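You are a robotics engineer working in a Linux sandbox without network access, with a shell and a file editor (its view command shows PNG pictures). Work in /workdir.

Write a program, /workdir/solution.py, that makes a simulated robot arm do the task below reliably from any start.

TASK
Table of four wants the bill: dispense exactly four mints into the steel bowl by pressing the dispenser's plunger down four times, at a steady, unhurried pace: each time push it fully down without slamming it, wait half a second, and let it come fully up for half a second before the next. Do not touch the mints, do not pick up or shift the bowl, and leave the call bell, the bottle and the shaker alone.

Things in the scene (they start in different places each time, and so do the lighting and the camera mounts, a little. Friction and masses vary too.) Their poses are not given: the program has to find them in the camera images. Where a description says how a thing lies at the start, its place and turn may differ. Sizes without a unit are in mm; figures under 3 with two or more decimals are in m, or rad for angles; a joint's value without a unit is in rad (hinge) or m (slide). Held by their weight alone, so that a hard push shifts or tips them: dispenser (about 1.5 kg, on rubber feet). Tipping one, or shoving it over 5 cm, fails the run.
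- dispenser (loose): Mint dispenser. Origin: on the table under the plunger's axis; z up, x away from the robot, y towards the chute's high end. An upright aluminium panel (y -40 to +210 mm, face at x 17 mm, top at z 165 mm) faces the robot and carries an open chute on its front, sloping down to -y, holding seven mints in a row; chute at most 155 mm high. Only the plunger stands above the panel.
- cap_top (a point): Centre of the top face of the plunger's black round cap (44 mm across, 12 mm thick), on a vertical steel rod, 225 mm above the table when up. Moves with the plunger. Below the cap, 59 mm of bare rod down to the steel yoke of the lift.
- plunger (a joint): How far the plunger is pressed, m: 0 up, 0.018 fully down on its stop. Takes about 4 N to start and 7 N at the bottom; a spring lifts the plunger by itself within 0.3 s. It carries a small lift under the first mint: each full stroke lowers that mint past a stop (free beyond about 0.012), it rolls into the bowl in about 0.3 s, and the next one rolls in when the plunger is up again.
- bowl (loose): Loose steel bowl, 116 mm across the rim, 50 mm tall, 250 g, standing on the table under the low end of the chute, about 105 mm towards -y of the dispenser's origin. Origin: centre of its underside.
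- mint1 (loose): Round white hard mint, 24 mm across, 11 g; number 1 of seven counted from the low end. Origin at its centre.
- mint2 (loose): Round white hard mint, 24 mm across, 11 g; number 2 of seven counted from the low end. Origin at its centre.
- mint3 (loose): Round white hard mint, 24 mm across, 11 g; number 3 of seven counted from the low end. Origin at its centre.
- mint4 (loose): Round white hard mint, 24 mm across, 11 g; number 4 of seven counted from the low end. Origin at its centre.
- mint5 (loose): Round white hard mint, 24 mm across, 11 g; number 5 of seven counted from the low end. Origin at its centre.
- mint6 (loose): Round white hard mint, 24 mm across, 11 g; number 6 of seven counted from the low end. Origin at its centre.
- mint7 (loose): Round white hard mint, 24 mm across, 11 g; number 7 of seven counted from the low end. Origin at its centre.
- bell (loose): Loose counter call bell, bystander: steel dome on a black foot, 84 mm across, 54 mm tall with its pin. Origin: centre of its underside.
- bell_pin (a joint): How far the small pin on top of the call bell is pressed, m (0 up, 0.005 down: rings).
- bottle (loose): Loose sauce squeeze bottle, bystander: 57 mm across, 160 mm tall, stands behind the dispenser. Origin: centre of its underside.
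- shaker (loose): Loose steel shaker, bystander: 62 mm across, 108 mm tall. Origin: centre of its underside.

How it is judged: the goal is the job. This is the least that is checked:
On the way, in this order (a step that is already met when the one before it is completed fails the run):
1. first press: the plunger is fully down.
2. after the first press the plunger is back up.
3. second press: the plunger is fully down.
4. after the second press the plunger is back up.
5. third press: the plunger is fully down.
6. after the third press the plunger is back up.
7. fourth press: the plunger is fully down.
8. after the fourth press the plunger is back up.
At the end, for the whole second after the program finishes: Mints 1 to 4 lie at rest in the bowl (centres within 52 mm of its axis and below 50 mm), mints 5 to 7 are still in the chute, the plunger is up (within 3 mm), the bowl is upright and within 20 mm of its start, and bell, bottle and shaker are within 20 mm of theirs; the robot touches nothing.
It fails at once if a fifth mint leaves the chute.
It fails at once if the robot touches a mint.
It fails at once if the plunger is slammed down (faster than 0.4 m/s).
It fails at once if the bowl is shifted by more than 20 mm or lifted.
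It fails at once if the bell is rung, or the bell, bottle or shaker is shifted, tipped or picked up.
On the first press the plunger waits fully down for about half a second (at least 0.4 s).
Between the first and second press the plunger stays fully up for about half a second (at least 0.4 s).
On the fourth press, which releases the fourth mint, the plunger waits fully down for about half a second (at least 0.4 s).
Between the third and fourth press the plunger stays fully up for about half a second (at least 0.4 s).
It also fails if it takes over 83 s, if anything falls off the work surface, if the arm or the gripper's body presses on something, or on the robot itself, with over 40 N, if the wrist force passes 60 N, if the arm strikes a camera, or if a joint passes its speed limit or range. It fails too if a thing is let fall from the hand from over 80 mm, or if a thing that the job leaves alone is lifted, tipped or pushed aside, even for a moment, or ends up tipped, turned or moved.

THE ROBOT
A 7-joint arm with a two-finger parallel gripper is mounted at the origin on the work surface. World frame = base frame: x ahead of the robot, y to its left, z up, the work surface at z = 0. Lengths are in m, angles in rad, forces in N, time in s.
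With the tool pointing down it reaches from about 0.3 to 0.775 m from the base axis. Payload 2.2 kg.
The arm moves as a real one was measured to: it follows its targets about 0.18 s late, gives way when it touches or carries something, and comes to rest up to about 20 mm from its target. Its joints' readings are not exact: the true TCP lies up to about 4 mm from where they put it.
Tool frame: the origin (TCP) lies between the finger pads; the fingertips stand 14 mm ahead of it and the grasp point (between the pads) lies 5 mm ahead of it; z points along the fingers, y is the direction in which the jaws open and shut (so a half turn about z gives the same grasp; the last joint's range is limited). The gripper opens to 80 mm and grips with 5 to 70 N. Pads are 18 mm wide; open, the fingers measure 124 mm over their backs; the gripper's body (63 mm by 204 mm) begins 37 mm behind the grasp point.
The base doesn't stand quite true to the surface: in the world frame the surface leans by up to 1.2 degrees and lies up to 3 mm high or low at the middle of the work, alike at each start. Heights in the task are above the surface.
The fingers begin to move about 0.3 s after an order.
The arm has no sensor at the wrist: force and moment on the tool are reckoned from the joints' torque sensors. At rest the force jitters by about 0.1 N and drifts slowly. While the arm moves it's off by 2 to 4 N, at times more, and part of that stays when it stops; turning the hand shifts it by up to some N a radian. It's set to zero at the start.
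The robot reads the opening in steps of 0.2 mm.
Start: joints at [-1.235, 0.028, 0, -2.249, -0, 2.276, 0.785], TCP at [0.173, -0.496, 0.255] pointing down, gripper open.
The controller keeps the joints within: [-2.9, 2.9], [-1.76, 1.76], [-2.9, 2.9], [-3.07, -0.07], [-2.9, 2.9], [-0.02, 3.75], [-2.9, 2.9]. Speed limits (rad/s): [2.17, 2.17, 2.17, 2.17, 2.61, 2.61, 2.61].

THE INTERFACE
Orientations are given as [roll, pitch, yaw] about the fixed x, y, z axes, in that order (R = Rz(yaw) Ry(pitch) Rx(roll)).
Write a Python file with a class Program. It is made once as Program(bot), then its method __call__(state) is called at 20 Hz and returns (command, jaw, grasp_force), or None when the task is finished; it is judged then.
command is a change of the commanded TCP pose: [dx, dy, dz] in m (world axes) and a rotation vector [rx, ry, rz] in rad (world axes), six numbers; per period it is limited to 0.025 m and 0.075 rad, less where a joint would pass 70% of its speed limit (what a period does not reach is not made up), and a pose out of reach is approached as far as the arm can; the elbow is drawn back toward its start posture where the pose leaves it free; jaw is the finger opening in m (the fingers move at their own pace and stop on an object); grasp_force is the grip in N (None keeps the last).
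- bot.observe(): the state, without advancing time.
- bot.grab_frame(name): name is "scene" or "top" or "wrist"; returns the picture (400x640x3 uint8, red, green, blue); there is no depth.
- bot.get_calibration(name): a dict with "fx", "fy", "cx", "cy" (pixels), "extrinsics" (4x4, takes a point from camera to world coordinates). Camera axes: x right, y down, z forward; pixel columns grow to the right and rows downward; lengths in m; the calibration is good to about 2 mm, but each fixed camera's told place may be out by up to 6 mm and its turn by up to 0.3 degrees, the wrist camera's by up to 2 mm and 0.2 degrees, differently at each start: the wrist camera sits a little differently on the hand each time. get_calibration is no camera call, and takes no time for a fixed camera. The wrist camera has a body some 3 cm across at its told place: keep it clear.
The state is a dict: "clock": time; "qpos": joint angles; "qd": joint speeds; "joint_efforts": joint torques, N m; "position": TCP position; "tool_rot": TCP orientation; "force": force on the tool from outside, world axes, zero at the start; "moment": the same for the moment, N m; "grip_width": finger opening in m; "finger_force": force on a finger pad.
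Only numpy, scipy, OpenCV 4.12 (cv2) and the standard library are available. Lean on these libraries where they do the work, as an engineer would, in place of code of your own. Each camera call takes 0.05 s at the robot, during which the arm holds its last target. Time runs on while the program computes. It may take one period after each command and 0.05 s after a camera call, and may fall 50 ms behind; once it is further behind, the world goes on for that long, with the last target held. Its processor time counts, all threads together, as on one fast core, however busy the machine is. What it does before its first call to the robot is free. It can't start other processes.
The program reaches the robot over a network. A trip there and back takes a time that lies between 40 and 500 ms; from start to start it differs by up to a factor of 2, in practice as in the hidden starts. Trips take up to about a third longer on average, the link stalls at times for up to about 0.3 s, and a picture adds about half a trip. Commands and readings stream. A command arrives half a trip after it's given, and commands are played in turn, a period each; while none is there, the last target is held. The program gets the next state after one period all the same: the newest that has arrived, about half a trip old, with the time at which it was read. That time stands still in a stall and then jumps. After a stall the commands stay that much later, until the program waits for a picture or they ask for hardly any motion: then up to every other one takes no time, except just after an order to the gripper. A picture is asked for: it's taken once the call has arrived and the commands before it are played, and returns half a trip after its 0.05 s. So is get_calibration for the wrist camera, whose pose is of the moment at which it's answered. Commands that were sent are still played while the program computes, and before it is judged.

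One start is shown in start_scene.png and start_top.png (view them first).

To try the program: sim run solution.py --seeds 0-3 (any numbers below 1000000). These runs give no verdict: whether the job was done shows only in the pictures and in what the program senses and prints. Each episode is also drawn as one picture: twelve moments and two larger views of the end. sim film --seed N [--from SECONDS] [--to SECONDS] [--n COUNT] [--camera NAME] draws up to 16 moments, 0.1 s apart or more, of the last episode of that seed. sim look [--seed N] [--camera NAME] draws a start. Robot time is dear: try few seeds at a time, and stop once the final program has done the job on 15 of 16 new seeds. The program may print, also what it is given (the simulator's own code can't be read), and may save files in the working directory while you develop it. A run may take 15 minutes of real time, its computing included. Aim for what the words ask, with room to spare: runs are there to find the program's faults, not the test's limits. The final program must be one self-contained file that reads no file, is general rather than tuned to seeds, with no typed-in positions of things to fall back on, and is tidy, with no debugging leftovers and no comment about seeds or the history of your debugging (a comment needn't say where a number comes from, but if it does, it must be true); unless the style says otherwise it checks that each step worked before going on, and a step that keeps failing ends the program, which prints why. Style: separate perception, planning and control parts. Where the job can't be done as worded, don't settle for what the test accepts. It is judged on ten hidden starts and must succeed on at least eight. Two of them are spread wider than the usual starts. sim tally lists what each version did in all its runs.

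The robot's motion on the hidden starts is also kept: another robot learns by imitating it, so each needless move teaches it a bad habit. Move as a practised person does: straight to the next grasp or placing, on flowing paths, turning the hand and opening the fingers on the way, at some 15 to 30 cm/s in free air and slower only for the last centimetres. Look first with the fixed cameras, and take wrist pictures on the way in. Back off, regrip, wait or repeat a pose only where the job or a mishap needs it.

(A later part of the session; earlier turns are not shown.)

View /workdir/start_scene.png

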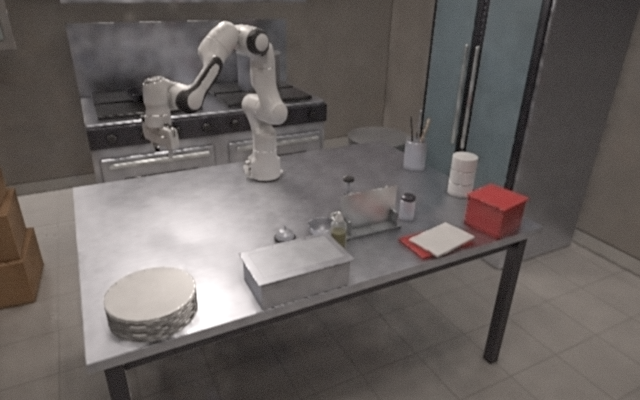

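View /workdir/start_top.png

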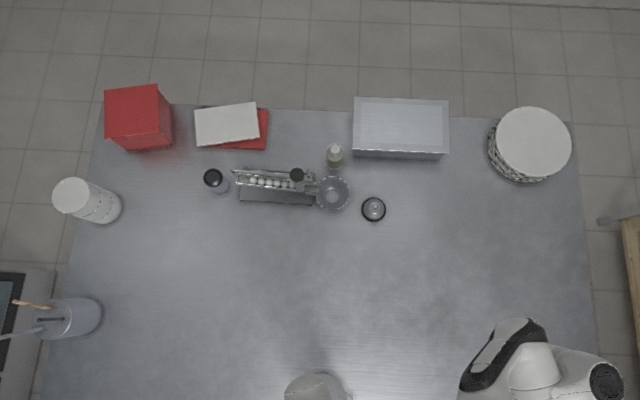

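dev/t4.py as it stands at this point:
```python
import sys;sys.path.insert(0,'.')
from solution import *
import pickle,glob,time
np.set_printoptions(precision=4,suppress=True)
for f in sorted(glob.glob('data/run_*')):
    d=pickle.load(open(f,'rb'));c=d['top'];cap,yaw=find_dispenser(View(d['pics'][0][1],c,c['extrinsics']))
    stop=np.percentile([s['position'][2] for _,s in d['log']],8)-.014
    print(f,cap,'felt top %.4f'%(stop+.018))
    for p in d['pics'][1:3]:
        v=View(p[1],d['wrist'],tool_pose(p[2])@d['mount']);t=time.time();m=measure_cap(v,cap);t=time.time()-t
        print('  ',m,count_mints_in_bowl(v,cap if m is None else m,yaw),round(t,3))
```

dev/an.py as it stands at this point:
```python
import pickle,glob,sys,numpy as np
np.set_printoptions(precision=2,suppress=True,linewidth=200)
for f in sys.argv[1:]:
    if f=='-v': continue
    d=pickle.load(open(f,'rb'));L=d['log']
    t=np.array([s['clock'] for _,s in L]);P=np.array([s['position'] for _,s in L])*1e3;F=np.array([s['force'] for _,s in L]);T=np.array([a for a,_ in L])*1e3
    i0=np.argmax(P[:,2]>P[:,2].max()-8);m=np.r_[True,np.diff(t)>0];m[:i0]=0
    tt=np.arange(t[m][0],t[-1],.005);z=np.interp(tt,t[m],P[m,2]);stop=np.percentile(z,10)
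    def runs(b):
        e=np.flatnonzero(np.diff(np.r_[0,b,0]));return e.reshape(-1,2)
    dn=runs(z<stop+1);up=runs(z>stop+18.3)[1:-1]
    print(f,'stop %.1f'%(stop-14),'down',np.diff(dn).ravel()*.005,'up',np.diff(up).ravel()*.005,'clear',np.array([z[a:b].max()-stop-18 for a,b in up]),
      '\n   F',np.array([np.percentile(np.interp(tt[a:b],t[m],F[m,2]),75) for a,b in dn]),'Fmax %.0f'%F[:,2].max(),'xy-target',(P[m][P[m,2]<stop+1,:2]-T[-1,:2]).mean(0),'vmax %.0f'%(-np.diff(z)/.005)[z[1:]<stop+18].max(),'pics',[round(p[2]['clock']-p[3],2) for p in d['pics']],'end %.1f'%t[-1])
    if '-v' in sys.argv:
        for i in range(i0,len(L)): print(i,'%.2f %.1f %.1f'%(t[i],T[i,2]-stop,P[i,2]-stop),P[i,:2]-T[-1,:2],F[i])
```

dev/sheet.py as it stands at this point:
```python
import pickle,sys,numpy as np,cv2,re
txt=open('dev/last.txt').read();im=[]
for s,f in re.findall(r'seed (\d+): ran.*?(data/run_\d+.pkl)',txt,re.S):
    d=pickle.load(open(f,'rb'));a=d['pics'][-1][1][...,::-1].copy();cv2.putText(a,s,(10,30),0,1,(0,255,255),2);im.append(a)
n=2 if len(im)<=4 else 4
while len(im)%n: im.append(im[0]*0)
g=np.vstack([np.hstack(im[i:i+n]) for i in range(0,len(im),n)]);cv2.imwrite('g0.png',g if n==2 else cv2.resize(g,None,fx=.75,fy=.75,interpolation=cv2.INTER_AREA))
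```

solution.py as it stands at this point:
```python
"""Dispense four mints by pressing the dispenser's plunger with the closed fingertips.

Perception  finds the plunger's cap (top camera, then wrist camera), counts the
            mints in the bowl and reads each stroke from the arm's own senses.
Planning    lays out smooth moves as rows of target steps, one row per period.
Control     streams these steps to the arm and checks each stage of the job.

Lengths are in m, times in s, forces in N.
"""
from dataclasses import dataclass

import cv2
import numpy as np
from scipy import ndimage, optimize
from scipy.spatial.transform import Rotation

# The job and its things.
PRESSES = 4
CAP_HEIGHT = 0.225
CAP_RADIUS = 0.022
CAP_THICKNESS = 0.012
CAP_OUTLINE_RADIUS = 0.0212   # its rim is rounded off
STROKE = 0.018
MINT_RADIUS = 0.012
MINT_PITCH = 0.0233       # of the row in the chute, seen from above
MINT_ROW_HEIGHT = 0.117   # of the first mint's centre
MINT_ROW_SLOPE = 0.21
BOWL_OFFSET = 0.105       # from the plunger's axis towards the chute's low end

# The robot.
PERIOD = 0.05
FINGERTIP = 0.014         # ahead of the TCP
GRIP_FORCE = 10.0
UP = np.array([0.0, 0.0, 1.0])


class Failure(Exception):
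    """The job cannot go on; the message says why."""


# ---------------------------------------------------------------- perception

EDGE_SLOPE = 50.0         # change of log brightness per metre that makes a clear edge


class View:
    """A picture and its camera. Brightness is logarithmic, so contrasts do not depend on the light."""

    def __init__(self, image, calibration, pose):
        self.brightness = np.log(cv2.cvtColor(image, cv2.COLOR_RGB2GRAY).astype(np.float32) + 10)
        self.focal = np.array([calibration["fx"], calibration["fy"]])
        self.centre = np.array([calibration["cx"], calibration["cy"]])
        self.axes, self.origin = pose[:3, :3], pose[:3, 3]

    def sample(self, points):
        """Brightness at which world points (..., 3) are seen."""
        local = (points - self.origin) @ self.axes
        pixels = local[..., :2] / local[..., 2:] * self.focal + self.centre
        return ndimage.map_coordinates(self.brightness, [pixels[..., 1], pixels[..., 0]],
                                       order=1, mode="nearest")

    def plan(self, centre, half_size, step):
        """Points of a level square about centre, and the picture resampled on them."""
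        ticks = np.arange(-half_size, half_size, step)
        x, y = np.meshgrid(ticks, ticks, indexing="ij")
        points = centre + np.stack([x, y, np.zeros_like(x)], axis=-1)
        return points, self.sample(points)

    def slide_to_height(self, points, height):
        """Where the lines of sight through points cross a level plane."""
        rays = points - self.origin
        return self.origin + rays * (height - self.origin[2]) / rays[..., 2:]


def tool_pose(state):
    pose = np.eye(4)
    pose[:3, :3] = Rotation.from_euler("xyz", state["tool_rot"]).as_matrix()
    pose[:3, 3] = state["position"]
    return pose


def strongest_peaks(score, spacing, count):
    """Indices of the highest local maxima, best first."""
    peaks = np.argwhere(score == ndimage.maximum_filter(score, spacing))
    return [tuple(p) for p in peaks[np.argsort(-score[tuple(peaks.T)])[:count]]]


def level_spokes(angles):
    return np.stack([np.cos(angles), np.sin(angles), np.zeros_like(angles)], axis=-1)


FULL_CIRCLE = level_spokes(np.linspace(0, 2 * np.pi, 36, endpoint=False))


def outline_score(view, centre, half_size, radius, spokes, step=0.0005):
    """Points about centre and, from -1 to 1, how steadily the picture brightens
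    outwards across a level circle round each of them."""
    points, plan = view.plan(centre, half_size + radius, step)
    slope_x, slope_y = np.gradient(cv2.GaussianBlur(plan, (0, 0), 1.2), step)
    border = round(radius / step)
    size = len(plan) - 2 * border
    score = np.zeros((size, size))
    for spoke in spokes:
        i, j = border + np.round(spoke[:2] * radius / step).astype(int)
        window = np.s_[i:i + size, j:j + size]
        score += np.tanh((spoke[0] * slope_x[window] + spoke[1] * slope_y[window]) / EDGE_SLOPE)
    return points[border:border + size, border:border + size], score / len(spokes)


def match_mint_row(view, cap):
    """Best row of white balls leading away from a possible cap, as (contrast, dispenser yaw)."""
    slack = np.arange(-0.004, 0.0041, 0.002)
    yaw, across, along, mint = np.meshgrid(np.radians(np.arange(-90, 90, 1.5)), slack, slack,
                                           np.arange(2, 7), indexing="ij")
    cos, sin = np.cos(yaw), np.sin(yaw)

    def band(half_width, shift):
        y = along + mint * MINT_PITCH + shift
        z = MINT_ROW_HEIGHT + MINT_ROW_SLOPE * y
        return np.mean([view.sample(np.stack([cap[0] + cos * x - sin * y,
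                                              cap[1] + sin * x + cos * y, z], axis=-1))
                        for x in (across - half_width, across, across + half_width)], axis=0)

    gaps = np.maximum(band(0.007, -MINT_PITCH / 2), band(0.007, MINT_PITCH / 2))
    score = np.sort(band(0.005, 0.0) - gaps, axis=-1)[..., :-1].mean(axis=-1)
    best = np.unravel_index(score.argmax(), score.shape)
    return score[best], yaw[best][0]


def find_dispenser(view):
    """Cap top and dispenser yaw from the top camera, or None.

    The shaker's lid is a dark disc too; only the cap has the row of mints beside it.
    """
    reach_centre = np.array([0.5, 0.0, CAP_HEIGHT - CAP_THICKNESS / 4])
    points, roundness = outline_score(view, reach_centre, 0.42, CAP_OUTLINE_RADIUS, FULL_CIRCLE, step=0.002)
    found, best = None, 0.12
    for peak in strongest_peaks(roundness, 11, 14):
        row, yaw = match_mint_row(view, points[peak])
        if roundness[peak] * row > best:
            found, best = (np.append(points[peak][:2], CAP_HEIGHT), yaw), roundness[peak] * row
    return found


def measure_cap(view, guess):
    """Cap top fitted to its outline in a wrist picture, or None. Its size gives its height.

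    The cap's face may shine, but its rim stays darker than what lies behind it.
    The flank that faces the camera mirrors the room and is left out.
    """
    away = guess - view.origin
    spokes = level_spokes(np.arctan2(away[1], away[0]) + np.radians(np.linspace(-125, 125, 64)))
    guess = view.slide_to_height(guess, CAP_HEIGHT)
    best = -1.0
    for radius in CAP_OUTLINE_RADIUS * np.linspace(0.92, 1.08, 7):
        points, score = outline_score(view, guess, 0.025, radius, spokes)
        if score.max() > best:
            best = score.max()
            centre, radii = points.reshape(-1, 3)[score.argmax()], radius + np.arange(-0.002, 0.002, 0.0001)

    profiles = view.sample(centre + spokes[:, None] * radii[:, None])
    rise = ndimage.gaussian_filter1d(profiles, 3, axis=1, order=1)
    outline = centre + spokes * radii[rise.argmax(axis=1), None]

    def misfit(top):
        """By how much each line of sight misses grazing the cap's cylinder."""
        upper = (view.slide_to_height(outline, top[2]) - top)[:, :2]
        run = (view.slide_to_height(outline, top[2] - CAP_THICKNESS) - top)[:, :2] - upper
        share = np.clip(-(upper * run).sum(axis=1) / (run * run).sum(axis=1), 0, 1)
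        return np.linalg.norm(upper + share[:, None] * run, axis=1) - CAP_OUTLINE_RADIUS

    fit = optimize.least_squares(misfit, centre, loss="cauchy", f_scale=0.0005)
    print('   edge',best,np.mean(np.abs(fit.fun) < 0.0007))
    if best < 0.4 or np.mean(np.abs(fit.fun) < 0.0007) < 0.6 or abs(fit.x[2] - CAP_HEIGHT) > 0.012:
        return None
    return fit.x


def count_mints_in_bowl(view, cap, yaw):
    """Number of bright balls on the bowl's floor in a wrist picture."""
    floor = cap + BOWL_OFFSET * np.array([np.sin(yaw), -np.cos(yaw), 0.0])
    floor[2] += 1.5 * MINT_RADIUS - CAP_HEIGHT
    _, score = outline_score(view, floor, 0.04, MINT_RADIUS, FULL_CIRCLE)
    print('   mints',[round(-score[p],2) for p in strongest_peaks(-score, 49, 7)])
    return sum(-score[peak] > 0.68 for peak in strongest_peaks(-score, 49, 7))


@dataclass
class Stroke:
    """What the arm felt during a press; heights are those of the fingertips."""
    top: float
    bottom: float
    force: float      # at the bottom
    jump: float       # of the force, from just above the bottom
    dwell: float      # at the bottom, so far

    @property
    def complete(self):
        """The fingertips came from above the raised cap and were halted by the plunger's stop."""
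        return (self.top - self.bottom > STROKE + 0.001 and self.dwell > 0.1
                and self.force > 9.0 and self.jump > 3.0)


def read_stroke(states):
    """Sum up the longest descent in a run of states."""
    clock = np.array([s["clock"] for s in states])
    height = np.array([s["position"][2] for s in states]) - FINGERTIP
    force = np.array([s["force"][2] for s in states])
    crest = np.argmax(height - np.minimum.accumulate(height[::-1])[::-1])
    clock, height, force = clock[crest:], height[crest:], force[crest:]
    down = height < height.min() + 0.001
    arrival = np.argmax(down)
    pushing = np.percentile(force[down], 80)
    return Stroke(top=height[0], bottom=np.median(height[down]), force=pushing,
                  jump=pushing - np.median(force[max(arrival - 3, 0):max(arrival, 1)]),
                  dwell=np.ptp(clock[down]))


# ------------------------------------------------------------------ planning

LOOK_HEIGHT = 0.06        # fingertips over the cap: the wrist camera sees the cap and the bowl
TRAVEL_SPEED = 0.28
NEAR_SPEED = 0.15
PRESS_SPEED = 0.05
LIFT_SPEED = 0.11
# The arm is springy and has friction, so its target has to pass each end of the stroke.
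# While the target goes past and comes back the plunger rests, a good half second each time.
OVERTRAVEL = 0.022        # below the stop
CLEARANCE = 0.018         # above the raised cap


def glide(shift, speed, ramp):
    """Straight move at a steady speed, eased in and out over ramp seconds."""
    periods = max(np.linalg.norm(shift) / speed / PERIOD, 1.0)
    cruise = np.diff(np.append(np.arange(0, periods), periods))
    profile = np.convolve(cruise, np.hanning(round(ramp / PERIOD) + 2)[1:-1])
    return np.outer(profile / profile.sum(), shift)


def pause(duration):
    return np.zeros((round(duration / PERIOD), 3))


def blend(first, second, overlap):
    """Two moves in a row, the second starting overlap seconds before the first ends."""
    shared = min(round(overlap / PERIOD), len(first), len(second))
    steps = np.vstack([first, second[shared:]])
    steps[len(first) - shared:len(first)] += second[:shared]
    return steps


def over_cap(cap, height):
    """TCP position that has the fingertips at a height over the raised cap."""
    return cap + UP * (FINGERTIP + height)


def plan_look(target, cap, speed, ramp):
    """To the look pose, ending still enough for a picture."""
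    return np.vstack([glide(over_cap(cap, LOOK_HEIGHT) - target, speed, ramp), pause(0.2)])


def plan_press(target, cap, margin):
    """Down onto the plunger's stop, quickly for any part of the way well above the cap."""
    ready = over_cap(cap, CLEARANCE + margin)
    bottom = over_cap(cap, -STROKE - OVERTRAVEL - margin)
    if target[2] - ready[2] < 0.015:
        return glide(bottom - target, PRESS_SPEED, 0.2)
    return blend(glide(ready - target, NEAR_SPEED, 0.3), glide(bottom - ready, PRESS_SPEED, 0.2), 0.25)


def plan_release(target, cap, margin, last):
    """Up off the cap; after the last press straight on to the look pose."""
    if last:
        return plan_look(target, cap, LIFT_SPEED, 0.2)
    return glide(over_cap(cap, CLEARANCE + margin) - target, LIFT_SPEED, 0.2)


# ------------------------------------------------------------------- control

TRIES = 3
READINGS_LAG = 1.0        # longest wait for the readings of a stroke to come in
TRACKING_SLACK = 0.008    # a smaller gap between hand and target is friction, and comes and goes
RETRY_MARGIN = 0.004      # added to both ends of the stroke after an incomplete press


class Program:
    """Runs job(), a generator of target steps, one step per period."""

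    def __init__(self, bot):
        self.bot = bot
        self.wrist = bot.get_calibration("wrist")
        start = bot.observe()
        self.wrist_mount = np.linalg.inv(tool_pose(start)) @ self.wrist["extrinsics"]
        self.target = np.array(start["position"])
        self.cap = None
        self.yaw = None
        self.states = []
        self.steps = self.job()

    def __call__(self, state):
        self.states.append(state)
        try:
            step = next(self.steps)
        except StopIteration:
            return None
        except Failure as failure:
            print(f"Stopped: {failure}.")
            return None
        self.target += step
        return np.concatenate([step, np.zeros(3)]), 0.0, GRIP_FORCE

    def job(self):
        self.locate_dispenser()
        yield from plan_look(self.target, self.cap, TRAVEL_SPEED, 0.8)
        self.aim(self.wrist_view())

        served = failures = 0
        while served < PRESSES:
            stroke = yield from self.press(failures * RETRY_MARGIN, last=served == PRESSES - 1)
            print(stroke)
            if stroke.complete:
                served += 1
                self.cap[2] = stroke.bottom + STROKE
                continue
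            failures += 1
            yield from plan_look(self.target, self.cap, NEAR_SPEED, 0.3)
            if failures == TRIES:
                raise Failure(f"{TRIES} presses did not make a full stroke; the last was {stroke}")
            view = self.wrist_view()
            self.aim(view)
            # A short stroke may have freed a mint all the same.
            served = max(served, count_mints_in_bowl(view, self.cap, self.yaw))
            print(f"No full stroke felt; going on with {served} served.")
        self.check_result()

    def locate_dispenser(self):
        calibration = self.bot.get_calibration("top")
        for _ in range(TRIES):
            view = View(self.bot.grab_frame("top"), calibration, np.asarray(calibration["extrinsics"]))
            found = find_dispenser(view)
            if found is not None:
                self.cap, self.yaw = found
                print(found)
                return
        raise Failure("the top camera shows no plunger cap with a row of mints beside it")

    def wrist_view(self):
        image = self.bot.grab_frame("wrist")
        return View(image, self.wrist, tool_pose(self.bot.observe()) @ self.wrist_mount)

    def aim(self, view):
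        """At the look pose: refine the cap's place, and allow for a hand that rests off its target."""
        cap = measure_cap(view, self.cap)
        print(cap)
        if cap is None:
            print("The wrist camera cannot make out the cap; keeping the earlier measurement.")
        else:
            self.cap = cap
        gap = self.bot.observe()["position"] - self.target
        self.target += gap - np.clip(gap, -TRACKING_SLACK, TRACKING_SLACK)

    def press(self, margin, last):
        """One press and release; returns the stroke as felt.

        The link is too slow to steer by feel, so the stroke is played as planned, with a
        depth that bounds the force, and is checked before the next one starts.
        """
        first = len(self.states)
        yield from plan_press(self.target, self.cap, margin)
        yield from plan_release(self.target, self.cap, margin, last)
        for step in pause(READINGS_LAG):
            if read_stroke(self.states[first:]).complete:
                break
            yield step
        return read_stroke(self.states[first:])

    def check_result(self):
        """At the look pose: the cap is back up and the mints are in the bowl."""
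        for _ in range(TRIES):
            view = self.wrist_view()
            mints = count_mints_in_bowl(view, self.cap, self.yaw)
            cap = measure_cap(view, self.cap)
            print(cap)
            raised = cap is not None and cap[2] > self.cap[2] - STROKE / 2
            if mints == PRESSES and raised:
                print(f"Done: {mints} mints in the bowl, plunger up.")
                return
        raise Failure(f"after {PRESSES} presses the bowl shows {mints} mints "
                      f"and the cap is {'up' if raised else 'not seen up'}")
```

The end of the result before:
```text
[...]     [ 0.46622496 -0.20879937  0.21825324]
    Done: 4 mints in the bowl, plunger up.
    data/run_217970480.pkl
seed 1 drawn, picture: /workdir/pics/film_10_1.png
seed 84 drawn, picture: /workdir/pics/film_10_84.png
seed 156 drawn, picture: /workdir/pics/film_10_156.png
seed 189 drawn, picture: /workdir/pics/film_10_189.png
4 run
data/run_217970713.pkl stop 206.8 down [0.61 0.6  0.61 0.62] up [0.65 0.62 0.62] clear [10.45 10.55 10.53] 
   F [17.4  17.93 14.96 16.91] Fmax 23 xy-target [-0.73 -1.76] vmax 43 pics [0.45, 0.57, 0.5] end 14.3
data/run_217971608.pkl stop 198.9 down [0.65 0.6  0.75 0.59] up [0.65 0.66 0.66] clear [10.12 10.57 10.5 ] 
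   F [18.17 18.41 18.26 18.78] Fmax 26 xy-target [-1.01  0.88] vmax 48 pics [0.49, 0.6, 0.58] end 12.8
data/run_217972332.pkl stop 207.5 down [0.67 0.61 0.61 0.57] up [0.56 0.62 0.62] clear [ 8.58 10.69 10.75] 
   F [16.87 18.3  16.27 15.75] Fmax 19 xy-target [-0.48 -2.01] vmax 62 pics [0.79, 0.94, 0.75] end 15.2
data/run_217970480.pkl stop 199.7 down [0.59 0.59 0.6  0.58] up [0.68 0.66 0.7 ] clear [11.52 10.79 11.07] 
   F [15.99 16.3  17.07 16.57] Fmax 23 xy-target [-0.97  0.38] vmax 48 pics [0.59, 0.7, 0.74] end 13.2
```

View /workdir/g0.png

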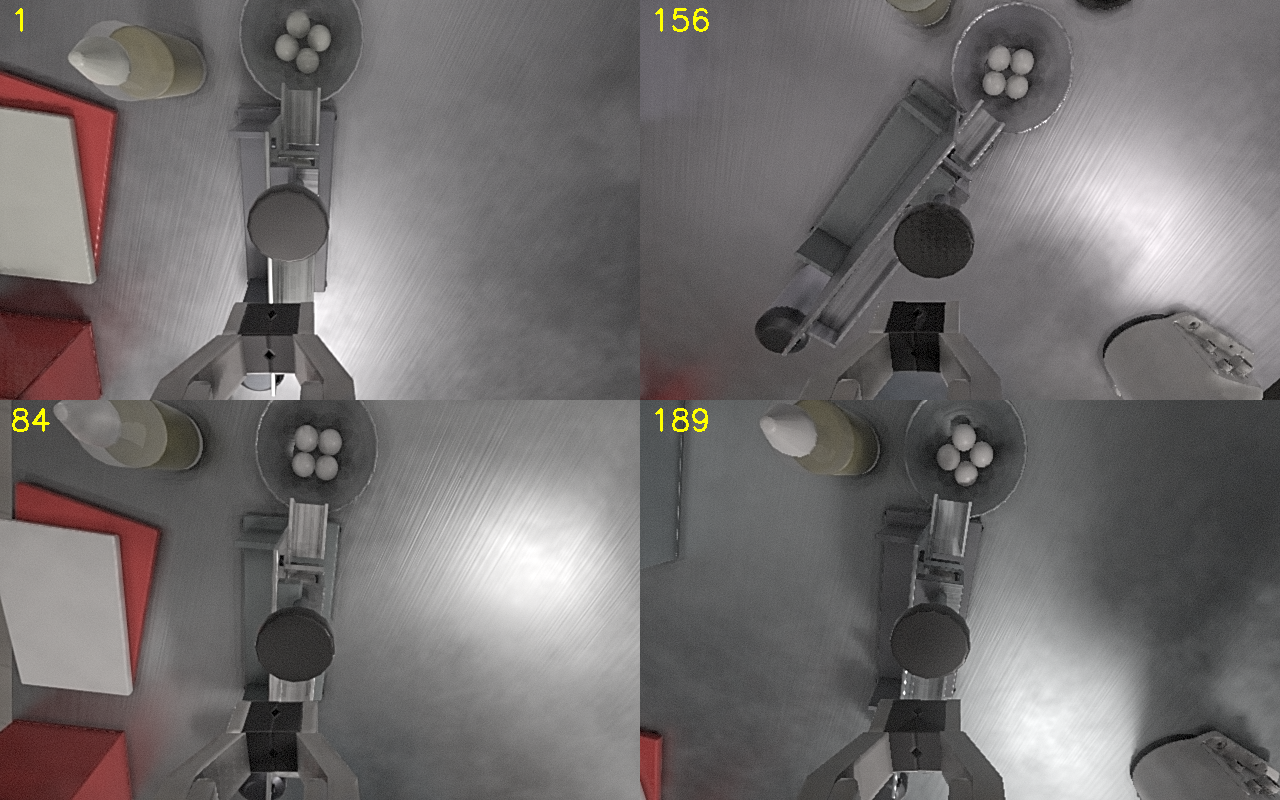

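```bash
cd /workdir; cat > dev/t8.py <<'E'
import sys;sys.path.insert(0,'.')
import solution
from solution import *
import pickle
d=pickle.load(open('data/run_217970713.pkl','rb'));ims=[]
ls=optimize.least_squares
def hook(f,x,**k):
    r=ls(f,x,**k);cl=dict(zip(f.__code__.co_freevars,[c.cell_contents for c in f.__closure__]));hook.o=cl['outline'];print(r.x,(r.fun*1e3).round(1));return r
optimize.least_squares=hook
for p in d['pics'][1:3]:
    view=View(p[1],d['wrist'],tool_pose(p[2])@d['mount']);measure_cap(view,np.array([.5688,.2068,.225]))
    l=(hook.o-view.origin)@view.axes;px=l[:,:2]/l[:,2:]*view.focal+view.centre;c=px.mean(0).astype(int)
    im=cv2.resize(p[1][c[1]-65:c[1]+65,c[0]-65:c[0]+65,::-1],None,fx=6,fy=6,interpolation=cv2.INTER_CUBIC)
    for q in px: cv2.circle(im,tuple(((q-c+65+.5)*6).astype(int)),2,(0,0,255),-1)
    ims.append(im)
cv2.imwrite('g0.png',np.hstack(ims))
E
python3 dev/t8.py
```

View /workdir/g0.png

```text
[0.57416103 0.22617348 0.21600141] [ 1.2  0.4 -0.4 -1.2  0.6  0.2 -0.4 -0.4 -0.4 -0.2 -0.   0.3  0.8  1.1
  0.8  0.8  0.7 -1.7 -0.9 -0.5 -1.7 -0.7 -0.1 -1.9 -0.3  1.4  0.1  0.1
 -1.2 -0.9  0.9 -2.4 -1.7  0.8  0.1  0.1  1.7  0.8 -0.2  1.   0.2 -0.1
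  1.9 -1.2 -1.5 -1.3 -0.8 -0.8  1.5  0.1  2.2  1.5  0.9  0.6  0.3  0.2
  0.1 -0.  -0.3 -0.3 -0.3 -0.4 -0.2 -2.3]
   edge 0.6392430861856708 0.515625
[0.57428333 0.19447823 0.22573884] [-1.1 -0.5 -0.4 -0.4 -0.4 -0.3 -0.   0.1 -0.1 -0.   0.1  0.1  0.5  0.7
  0.6  0.4  0.6  0.9  1.1  1.2  1.1  1.1 -1.3 -1.2  0.1 -0.4 -0.6  1.2
  1.5 -0.  -0.1 -0.5 -0.2 -0.3  0.2 -0.3 -0.4 -0.5 -0.5 -0.3 -0.7 -0.9
 -0.9  0.9  0.8  0.8  0.5  0.2  0.2  0.2  0.2  1.4  0.7  0.2 -0.2 -0.2
 -0.  -0.1 -0.4 -0.7  0.4  0.5 -1.5 -2. ]
   edge 0.7051320682952312 0.71875
```

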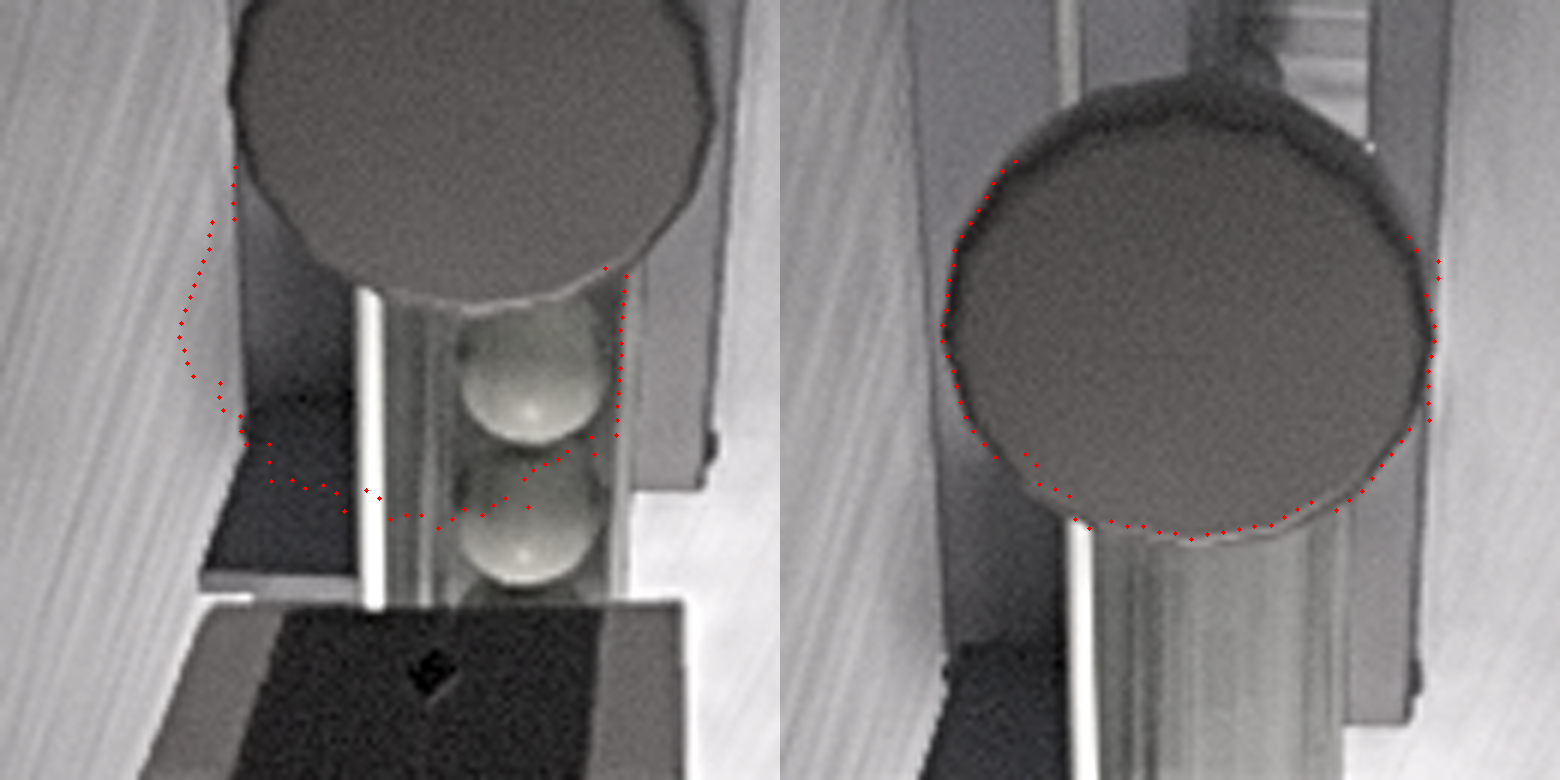

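```bash
cd /workdir; python3 - <<'E'
s=open('solution.py').read()
a=s.index("def measure_cap"); b=s.index("    profiles = view.sample(centre + spokes")
s=s[:a]+'''def measure_cap(view, guess):
    """Cap top fitted to its outline in a wrist picture, or None. Its size gives its height.

    The cap's face may shine, but it is plain, and its rim is mostly darker than what
    lies behind it. The flank that faces the camera mirrors the room and is left out.
    """
    away = guess - view.origin
    spokes = level_spokes(np.arctan2(away[1], away[0]) + np.radians(np.linspace(-125, 125, 64)))
    face = FULL_CIRCLE[:, None] * np.linspace(0.1, 0.75, 10)[:, None] * CAP_OUTLINE_RADIUS
    candidates = []
    for radius in CAP_OUTLINE_RADIUS * np.linspace(0.92, 1.08, 7):
        points, roundness = outline_score(view, guess, 0.025, radius, spokes)
        candidates += [(roundness[peak] - 2 * view.sample(points[peak] + face).std(), points[peak], radius)
                       for peak in strongest_peaks(roundness, 9, 8)]
    score, centre, radius = max(candidates, key=lambda candidate: candidate[0])
    print('   false',max([c[0] for c in candidates if np.linalg.norm(c[1]-centre)>.007],default=-1))

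    radii = radius + np.arange(-0.0015, 0.0015, 0.0001)
'''+s[b:]
s=s.replace("print('   edge',best,","print('   edge',score,").replace("if best < 0.4 or np.mean(np.abs(fit.fun) < 0.0007) < 0.6 or abs(fit.x[2] - CAP_HEIGHT) > 0.012:","if score < 0.35 or np.median(np.abs(fit.fun)) > 0.0007 or abs(fit.x[2] - CAP_HEIGHT) > 0.015:")
s=s.replace("CAP_RADIUS = 0.022\n","").replace("# its rim is rounded off","# a little under 22 mm: its rim is rounded off")
open('solution.py','w').write(s)
E
python3 dev/t4.py | grep -v mints | tr '\n' ' ' | sed 's/data/\ndata/g; s/\(\.[0-9]\{4\}\)[0-9]*/\1/g'
```

```text

data/run_217488722.pkl [ 0.5628 -0.0912  0.225 ] felt top 0.2208    false -0.0172    edge 0.7871 0.8593    [ 0.5631 -0.0939  0.2196] 0 0.039    false 0.0991    edge 0.7948 0.8906    [ 0.563  -0.092   0.2217] 4 0.039 
data/run_217490388.pkl [ 0.5128 -0.0072  0.225 ] felt top 0.2208    false 0.1650    edge 0.7778 0.875    [ 0.5062 -0.0114  0.2181] 0 0.037    false 0.1811    edge 0.8471 0.9531    [ 0.5066 -0.012   0.2257] 4 0.037 
data/run_217970480.pkl [ 0.4728 -0.1972  0.225 ] felt top 0.2177    false 0.0896    edge 0.6586 0.875    [ 0.4658 -0.2091  0.2184] 0 0.042    false 0.1777    edge 0.7689 0.8906    [ 0.4662 -0.2087  0.2182] 4 0.048 
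data/run_217970713.pkl [0.5688 0.2068 0.225 ] felt top 0.2248    false 0.1476    edge 0.4777 0.8437    [0.5755 0.1964 0.2252] 0 0.039    false 0.2308    edge 0.5768 0.7343    [0.5743 0.1945 0.2258] 4 0.036 
data/run_217971608.pkl [ 0.4088 -0.1932  0.225 ] felt top 0.2169    false 0.1247    edge 0.7710 0.9375    [ 0.4021 -0.1917  0.2164] 0 0.045    false -0.2720    edge 0.7597 0.9531    [ 0.4021 -0.1915  0.2188] 4 0.045 
data/run_217972332.pkl [0.6148 0.2048 0.225 ] felt top 0.2255    false -0.0804    edge 0.8616 0.9687    [0.616  0.2017 0.2234] 0 0.039    false -0.0598    edge 0.8731 0.9062    [0.6142 0.2024 0.226 ] 4 0.043
```

```bash
cd /workdir; python3 - <<'E'
import re
s=open('solution.py').read()
s=re.sub(r"\n *print\('   (false|edge|mints)'.*","",s)
s=re.sub(r"\n *print\((cap|found|stroke)\)","",s)
s=s.replace("self.force > 9.0","self.force > 8.0")
s=s.replace('''and self.jump > 3.0)
''','''and self.jump > 3.0)

    def __str__(self):
        return f"descent of {1000 * (self.top - self.bottom):.0f} mm ending at {self.force:.0f} N"
''')
s=s.replace("the last was {stroke}","the last was a {stroke}").replace('f"No full stroke felt; going on with {served} served."','f"No full stroke felt ({stroke}); going on with {served} served."')
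s=s.replace('''    _, score = outline_score(view, floor, 0.04, MINT_RADIUS, FULL_CIRCLE)
    return sum(-score[peak] > 0.68 for peak in strongest_peaks(-score, 49, 7))''','''    _, roundness = outline_score(view, floor, 0.04, MINT_RADIUS, FULL_CIRCLE)
    return sum(int(roundness[peak] < -0.68) for peak in strongest_peaks(-roundness, 49, 7))''')
open('solution.py','w').write(s)
E
cat solution.py; (cat solution.py; cat <<'E'
_m=measure_cap; _n=[0]
def measure_cap(v,g):
    _n[0]+=1; c=_m(v,g)
    return c+UP*0.016 if _n[0]==1 else c
_r=read_stroke
E
cat dev/tail.py) > dev/fault.py; sim run dev/fault.py --seeds 5 | tee dev/last.txt; python3 dev/an.py $(grep -o 'data/run.*pkl' dev/last.txt); python3 dev/sheet.py
```

View /workdir/g0.png

```text
"""Dispense four mints by pressing the dispenser's plunger with the closed fingertips.

Perception  finds the plunger's cap (top camera, then wrist camera), counts the
            mints in the bowl and reads each stroke from the arm's own senses.
Planning    lays out smooth moves as rows of target steps, one row per period.
Control     streams these steps to the arm and checks each stage of the job.

Lengths are in m, times in s, forces in N.
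"""
from dataclasses import dataclass

import cv2
import numpy as np
from scipy import ndimage, optimize
from scipy.spatial.transform import Rotation

# The job and its things.
PRESSES = 4
CAP_HEIGHT = 0.225
CAP_THICKNESS = 0.012
CAP_OUTLINE_RADIUS = 0.0212   # a little under 22 mm: its rim is rounded off
STROKE = 0.018
MINT_RADIUS = 0.012
MINT_PITCH = 0.0233       # of the row in the chute, seen from above
MINT_ROW_HEIGHT = 0.117   # of the first mint's centre
MINT_ROW_SLOPE = 0.21
BOWL_OFFSET = 0.105       # from the plunger's axis towards the chute's low end

# The robot.
PERIOD = 0.05
FINGERTIP = 0.014         # ahead of the TCP
GRIP_FORCE = 10.0
UP = np.array([0.0, 0.0, 1.0])


class Failure(Exception):
    """The job cannot go on; the message says why."""


# ---------------------------------------------------------------- perception

EDGE_SLOPE = 50.0         # change of log brightness per metre that makes a clear edge


class View:
    """A picture and its camera. Brightness is logarithmic, so contrasts do not depend on the light."""

    def __init__(self, image, calibration, pose):
        self.brightness = np.log(cv2.cvtColor(image, cv2.COLOR_RGB2GRAY).astype(np.float32) + 10)
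        self.focal = np.array([calibration["fx"], calibration["fy"]])
        self.centre = np.array([calibration["cx"], calibration["cy"]])
        self.axes, self.origin = pose[:3, :3], pose[:3, 3]

    def sample(self, points):
        """Brightness at which world points (..., 3) are seen."""
        local = (points - self.origin) @ self.axes
        pixels = local[..., :2] / local[..., 2:] * self.focal + self.centre
        return ndimage.map_coordinates(self.brightness, [pixels[..., 1], pixels[..., 0]],
                                       order=1, mode="nearest")

    def plan(self, centre, half_size, step):
        """Points of a level square about centre, and the picture resampled on them."""
        ticks = np.arange(-half_size, half_size, step)
        x, y = np.meshgrid(ticks, ticks, indexing="ij")
        points = centre + np.stack([x, y, np.zeros_like(x)], axis=-1)
        return points, self.sample(points)

    def slide_to_height(self, points, height):
        """Where the lines of sight through points cross a level plane."""
        rays = points - self.origin
        return self.origin + rays * (height - self.origin[2]) / rays[..., 2:]


def tool_pose(state):
    pose = np.eye(4)
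    pose[:3, :3] = Rotation.from_euler("xyz", state["tool_rot"]).as_matrix()
    pose[:3, 3] = state["position"]
    return pose


def strongest_peaks(score, spacing, count):
    """Indices of the highest local maxima, best first."""
    peaks = np.argwhere(score == ndimage.maximum_filter(score, spacing))
    return [tuple(p) for p in peaks[np.argsort(-score[tuple(peaks.T)])[:count]]]


def level_spokes(angles):
    return np.stack([np.cos(angles), np.sin(angles), np.zeros_like(angles)], axis=-1)


FULL_CIRCLE = level_spokes(np.linspace(0, 2 * np.pi, 36, endpoint=False))


def outline_score(view, centre, half_size, radius, spokes, step=0.0005):
    """Points about centre and, from -1 to 1, how steadily the picture brightens
    outwards across a level circle round each of them."""
    points, plan = view.plan(centre, half_size + radius, step)
    slope_x, slope_y = np.gradient(cv2.GaussianBlur(plan, (0, 0), 1.2), step)
    border = round(radius / step)
    size = len(plan) - 2 * border
    score = np.zeros((size, size))
    for spoke in spokes:
        i, j = border + np.round(spoke[:2] * radius / step).astype(int)
        window = np.s_[i:i + size, j:j + size]
        score += np.tanh((spoke[0] * slope_x[window] + spoke[1] * slope_y[window]) / EDGE_SLOPE)
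    return points[border:border + size, border:border + size], score / len(spokes)


def match_mint_row(view, cap):
    """Best row of white balls leading away from a possible cap, as (contrast, dispenser yaw)."""
    slack = np.arange(-0.004, 0.0041, 0.002)
    yaw, across, along, mint = np.meshgrid(np.radians(np.arange(-90, 90, 1.5)), slack, slack,
                                           np.arange(2, 7), indexing="ij")
    cos, sin = np.cos(yaw), np.sin(yaw)

    def band(half_width, shift):
        y = along + mint * MINT_PITCH + shift
        z = MINT_ROW_HEIGHT + MINT_ROW_SLOPE * y
        return np.mean([view.sample(np.stack([cap[0] + cos * x - sin * y,
                                              cap[1] + sin * x + cos * y, z], axis=-1))
                        for x in (across - half_width, across, across + half_width)], axis=0)

    gaps = np.maximum(band(0.007, -MINT_PITCH / 2), band(0.007, MINT_PITCH / 2))
    score = np.sort(band(0.005, 0.0) - gaps, axis=-1)[..., :-1].mean(axis=-1)
    best = np.unravel_index(score.argmax(), score.shape)
    return score[best], yaw[best][0]


def find_dispenser(view):
    """Cap top and dispenser yaw from the top camera, or None.

    The shaker's lid is a dark disc too; only the cap has the row of mints beside it.
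    """
    reach_centre = np.array([0.5, 0.0, CAP_HEIGHT - CAP_THICKNESS / 4])
    points, roundness = outline_score(view, reach_centre, 0.42, CAP_OUTLINE_RADIUS, FULL_CIRCLE, step=0.002)
    found, best = None, 0.12
    for peak in strongest_peaks(roundness, 11, 14):
        row, yaw = match_mint_row(view, points[peak])
        if roundness[peak] * row > best:
            found, best = (np.append(points[peak][:2], CAP_HEIGHT), yaw), roundness[peak] * row
    return found


def measure_cap(view, guess):
    """Cap top fitted to its outline in a wrist picture, or None. Its size gives its height.

    The cap's face may shine, but it is plain, and its rim is mostly darker than what
    lies behind it. The flank that faces the camera mirrors the room and is left out.
    """
    away = guess - view.origin
    spokes = level_spokes(np.arctan2(away[1], away[0]) + np.radians(np.linspace(-125, 125, 64)))
    face = FULL_CIRCLE[:, None] * np.linspace(0.1, 0.75, 10)[:, None] * CAP_OUTLINE_RADIUS
    candidates = []
    for radius in CAP_OUTLINE_RADIUS * np.linspace(0.92, 1.08, 7):
        points, roundness = outline_score(view, guess, 0.025, radius, spokes)
        candidates += [(roundness[peak] - 2 * view.sample(points[peak] + face).std(), points[peak], radius)
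                       for peak in strongest_peaks(roundness, 9, 8)]
    score, centre, radius = max(candidates, key=lambda candidate: candidate[0])

    radii = radius + np.arange(-0.0015, 0.0015, 0.0001)
    profiles = view.sample(centre + spokes[:, None] * radii[:, None])
    rise = ndimage.gaussian_filter1d(profiles, 3, axis=1, order=1)
    outline = centre + spokes * radii[rise.argmax(axis=1), None]

    def misfit(top):
        """By how much each line of sight misses grazing the cap's cylinder."""
        upper = (view.slide_to_height(outline, top[2]) - top)[:, :2]
        run = (view.slide_to_height(outline, top[2] - CAP_THICKNESS) - top)[:, :2] - upper
        share = np.clip(-(upper * run).sum(axis=1) / (run * run).sum(axis=1), 0, 1)
        return np.linalg.norm(upper + share[:, None] * run, axis=1) - CAP_OUTLINE_RADIUS

    fit = optimize.least_squares(misfit, centre, loss="cauchy", f_scale=0.0005)
    if score < 0.35 or np.median(np.abs(fit.fun)) > 0.0007 or abs(fit.x[2] - CAP_HEIGHT) > 0.015:
        return None
    return fit.x


def count_mints_in_bowl(view, cap, yaw):
    """Number of bright balls on the bowl's floor in a wrist picture."""
    floor = cap + BOWL_OFFSET * np.array([np.sin(yaw), -np.cos(yaw), 0.0])
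    floor[2] += 1.5 * MINT_RADIUS - CAP_HEIGHT
    _, roundness = outline_score(view, floor, 0.04, MINT_RADIUS, FULL_CIRCLE)
    return sum(int(roundness[peak] < -0.68) for peak in strongest_peaks(-roundness, 49, 7))


@dataclass
class Stroke:
    """What the arm felt during a press; heights are those of the fingertips."""
    top: float
    bottom: float
    force: float      # at the bottom
    jump: float       # of the force, from just above the bottom
    dwell: float      # at the bottom, so far

    @property
    def complete(self):
        """The fingertips came from above the raised cap and were halted by the plunger's stop."""
        return (self.top - self.bottom > STROKE + 0.001 and self.dwell > 0.1
                and self.force > 8.0 and self.jump > 3.0)

    def __str__(self):
        return f"descent of {1000 * (self.top - self.bottom):.0f} mm ending at {self.force:.0f} N"


def read_stroke(states):
    """Sum up the longest descent in a run of states."""
    clock = np.array([s["clock"] for s in states])
    height = np.array([s["position"][2] for s in states]) - FINGERTIP
    force = np.array([s["force"][2] for s in states])
    crest = np.argmax(height - np.minimum.accumulate(height[::-1])[::-1])
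    clock, height, force = clock[crest:], height[crest:], force[crest:]
    down = height < height.min() + 0.001
    arrival = np.argmax(down)
    pushing = np.percentile(force[down], 80)
    return Stroke(top=height[0], bottom=np.median(height[down]), force=pushing,
                  jump=pushing - np.median(force[max(arrival - 3, 0):max(arrival, 1)]),
                  dwell=np.ptp(clock[down]))


# ------------------------------------------------------------------ planning

LOOK_HEIGHT = 0.06        # fingertips over the cap: the wrist camera sees the cap and the bowl
TRAVEL_SPEED = 0.28
NEAR_SPEED = 0.15
PRESS_SPEED = 0.05
LIFT_SPEED = 0.11
# The arm is springy and has friction, so its target has to pass each end of the stroke.
# While the target goes past and comes back the plunger rests, a good half second each time.
OVERTRAVEL = 0.022        # below the stop
CLEARANCE = 0.018         # above the raised cap


def glide(shift, speed, ramp):
    """Straight move at a steady speed, eased in and out over ramp seconds."""
    periods = max(np.linalg.norm(shift) / speed / PERIOD, 1.0)
    cruise = np.diff(np.append(np.arange(0, periods), periods))
    profile = np.convolve(cruise, np.hanning(round(ramp / PERIOD) + 2)[1:-1])
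    return np.outer(profile / profile.sum(), shift)


def pause(duration):
    return np.zeros((round(duration / PERIOD), 3))


def blend(first, second, overlap):
    """Two moves in a row, the second starting overlap seconds before the first ends."""
    shared = min(round(overlap / PERIOD), len(first), len(second))
    steps = np.vstack([first, second[shared:]])
    steps[len(first) - shared:len(first)] += second[:shared]
    return steps


def over_cap(cap, height):
    """TCP position that has the fingertips at a height over the raised cap."""
    return cap + UP * (FINGERTIP + height)


def plan_look(target, cap, speed, ramp):
    """To the look pose, ending still enough for a picture."""
    return np.vstack([glide(over_cap(cap, LOOK_HEIGHT) - target, speed, ramp), pause(0.2)])


def plan_press(target, cap, margin):
    """Down onto the plunger's stop, quickly for any part of the way well above the cap."""
    ready = over_cap(cap, CLEARANCE + margin)
    bottom = over_cap(cap, -STROKE - OVERTRAVEL - margin)
    if target[2] - ready[2] < 0.015:
        return glide(bottom - target, PRESS_SPEED, 0.2)
    return blend(glide(ready - target, NEAR_SPEED, 0.3), glide(bottom - ready, PRESS_SPEED, 0.2), 0.25)


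def plan_release(target, cap, margin, last):
    """Up off the cap; after the last press straight on to the look pose."""
    if last:
        return plan_look(target, cap, LIFT_SPEED, 0.2)
    return glide(over_cap(cap, CLEARANCE + margin) - target, LIFT_SPEED, 0.2)


# ------------------------------------------------------------------- control

TRIES = 3
READINGS_LAG = 1.0        # longest wait for the readings of a stroke to come in
TRACKING_SLACK = 0.008    # a smaller gap between hand and target is friction, and comes and goes
RETRY_MARGIN = 0.004      # added to both ends of the stroke after an incomplete press


class Program:
    """Runs job(), a generator of target steps, one step per period."""

    def __init__(self, bot):
        self.bot = bot
        self.wrist = bot.get_calibration("wrist")
        start = bot.observe()
        self.wrist_mount = np.linalg.inv(tool_pose(start)) @ self.wrist["extrinsics"]
        self.target = np.array(start["position"])
        self.cap = None
        self.yaw = None
        self.states = []
        self.steps = self.job()

    def __call__(self, state):
        self.states.append(state)
        try:
            step = next(self.steps)
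        except StopIteration:
            return None
        except Failure as failure:
            print(f"Stopped: {failure}.")
            return None
        self.target += step
        return np.concatenate([step, np.zeros(3)]), 0.0, GRIP_FORCE

    def job(self):
        self.locate_dispenser()
        yield from plan_look(self.target, self.cap, TRAVEL_SPEED, 0.8)
        self.aim(self.wrist_view())

        served = failures = 0
        while served < PRESSES:
            stroke = yield from self.press(failures * RETRY_MARGIN, last=served == PRESSES - 1)
            if stroke.complete:
                served += 1
                self.cap[2] = stroke.bottom + STROKE
                continue
            failures += 1
            yield from plan_look(self.target, self.cap, NEAR_SPEED, 0.3)
            if failures == TRIES:
                raise Failure(f"{TRIES} presses did not make a full stroke; the last was a {stroke}")
            view = self.wrist_view()
            self.aim(view)
            # A short stroke may have freed a mint all the same.
            served = max(served, count_mints_in_bowl(view, self.cap, self.yaw))
            print(f"No full stroke felt ({stroke}); going on with {served} served.")
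        self.check_result()

    def locate_dispenser(self):
        calibration = self.bot.get_calibration("top")
        for _ in range(TRIES):
            view = View(self.bot.grab_frame("top"), calibration, np.asarray(calibration["extrinsics"]))
            found = find_dispenser(view)
            if found is not None:
                self.cap, self.yaw = found
                return
        raise Failure("the top camera shows no plunger cap with a row of mints beside it")

    def wrist_view(self):
        image = self.bot.grab_frame("wrist")
        return View(image, self.wrist, tool_pose(self.bot.observe()) @ self.wrist_mount)

    def aim(self, view):
        """At the look pose: refine the cap's place, and allow for a hand that rests off its target."""
        cap = measure_cap(view, self.cap)
        if cap is None:
            print("The wrist camera cannot make out the cap; keeping the earlier measurement.")
        else:
            self.cap = cap
        gap = self.bot.observe()["position"] - self.target
        self.target += gap - np.clip(gap, -TRACKING_SLACK, TRACKING_SLACK)

    def press(self, margin, last):
        """One press and release; returns the stroke as felt.

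        The link is too slow to steer by feel, so the stroke is played as planned, with a
        depth that bounds the force, and is checked before the next one starts.
        """
        first = len(self.states)
        yield from plan_press(self.target, self.cap, margin)
        yield from plan_release(self.target, self.cap, margin, last)
        for step in pause(READINGS_LAG):
            if read_stroke(self.states[first:]).complete:
                break
            yield step
        return read_stroke(self.states[first:])

    def check_result(self):
        """At the look pose: the cap is back up and the mints are in the bowl."""
        for _ in range(TRIES):
            view = self.wrist_view()
            mints = count_mints_in_bowl(view, self.cap, self.yaw)
            cap = measure_cap(view, self.cap)
            raised = cap is not None and cap[2] > self.cap[2] - STROKE / 2
            if mints == PRESSES and raised:
                print(f"Done: {mints} mints in the bowl, plunger up.")
                return
        raise Failure(f"after {PRESSES} presses the bowl shows {mints} mints "
                      f"and the cap is {'up' if raised else 'not seen up'}")
seed 5: ran (20.84 s, 0.28 s of it while the program computed)
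  peaks (forces smoothed over 0.04 s; joint_speed as a share of its limit): {'wrist_N': 21.2, 'joint_speed': 0.27}
  printed:
    No full stroke felt (descent of 72 mm ending at 6 N); going on with 1 served.
    Done: 4 mints in the bowl, plunger up.
    data/run_218040809.pkl
seed 5 drawn, picture: /workdir/pics/film_11_5.png
1 run
data/run_218040809.pkl stop 205.7 down [0.76 0.67 0.68] up [0.68 0.72] clear [12.55 14.09] 
   F [19.83 19.5  17.67] Fmax 24 xy-target [-0.59 -1.7 ] vmax 45 pics [0.77, 0.88, 0.93, 0.82] end 18.5
```

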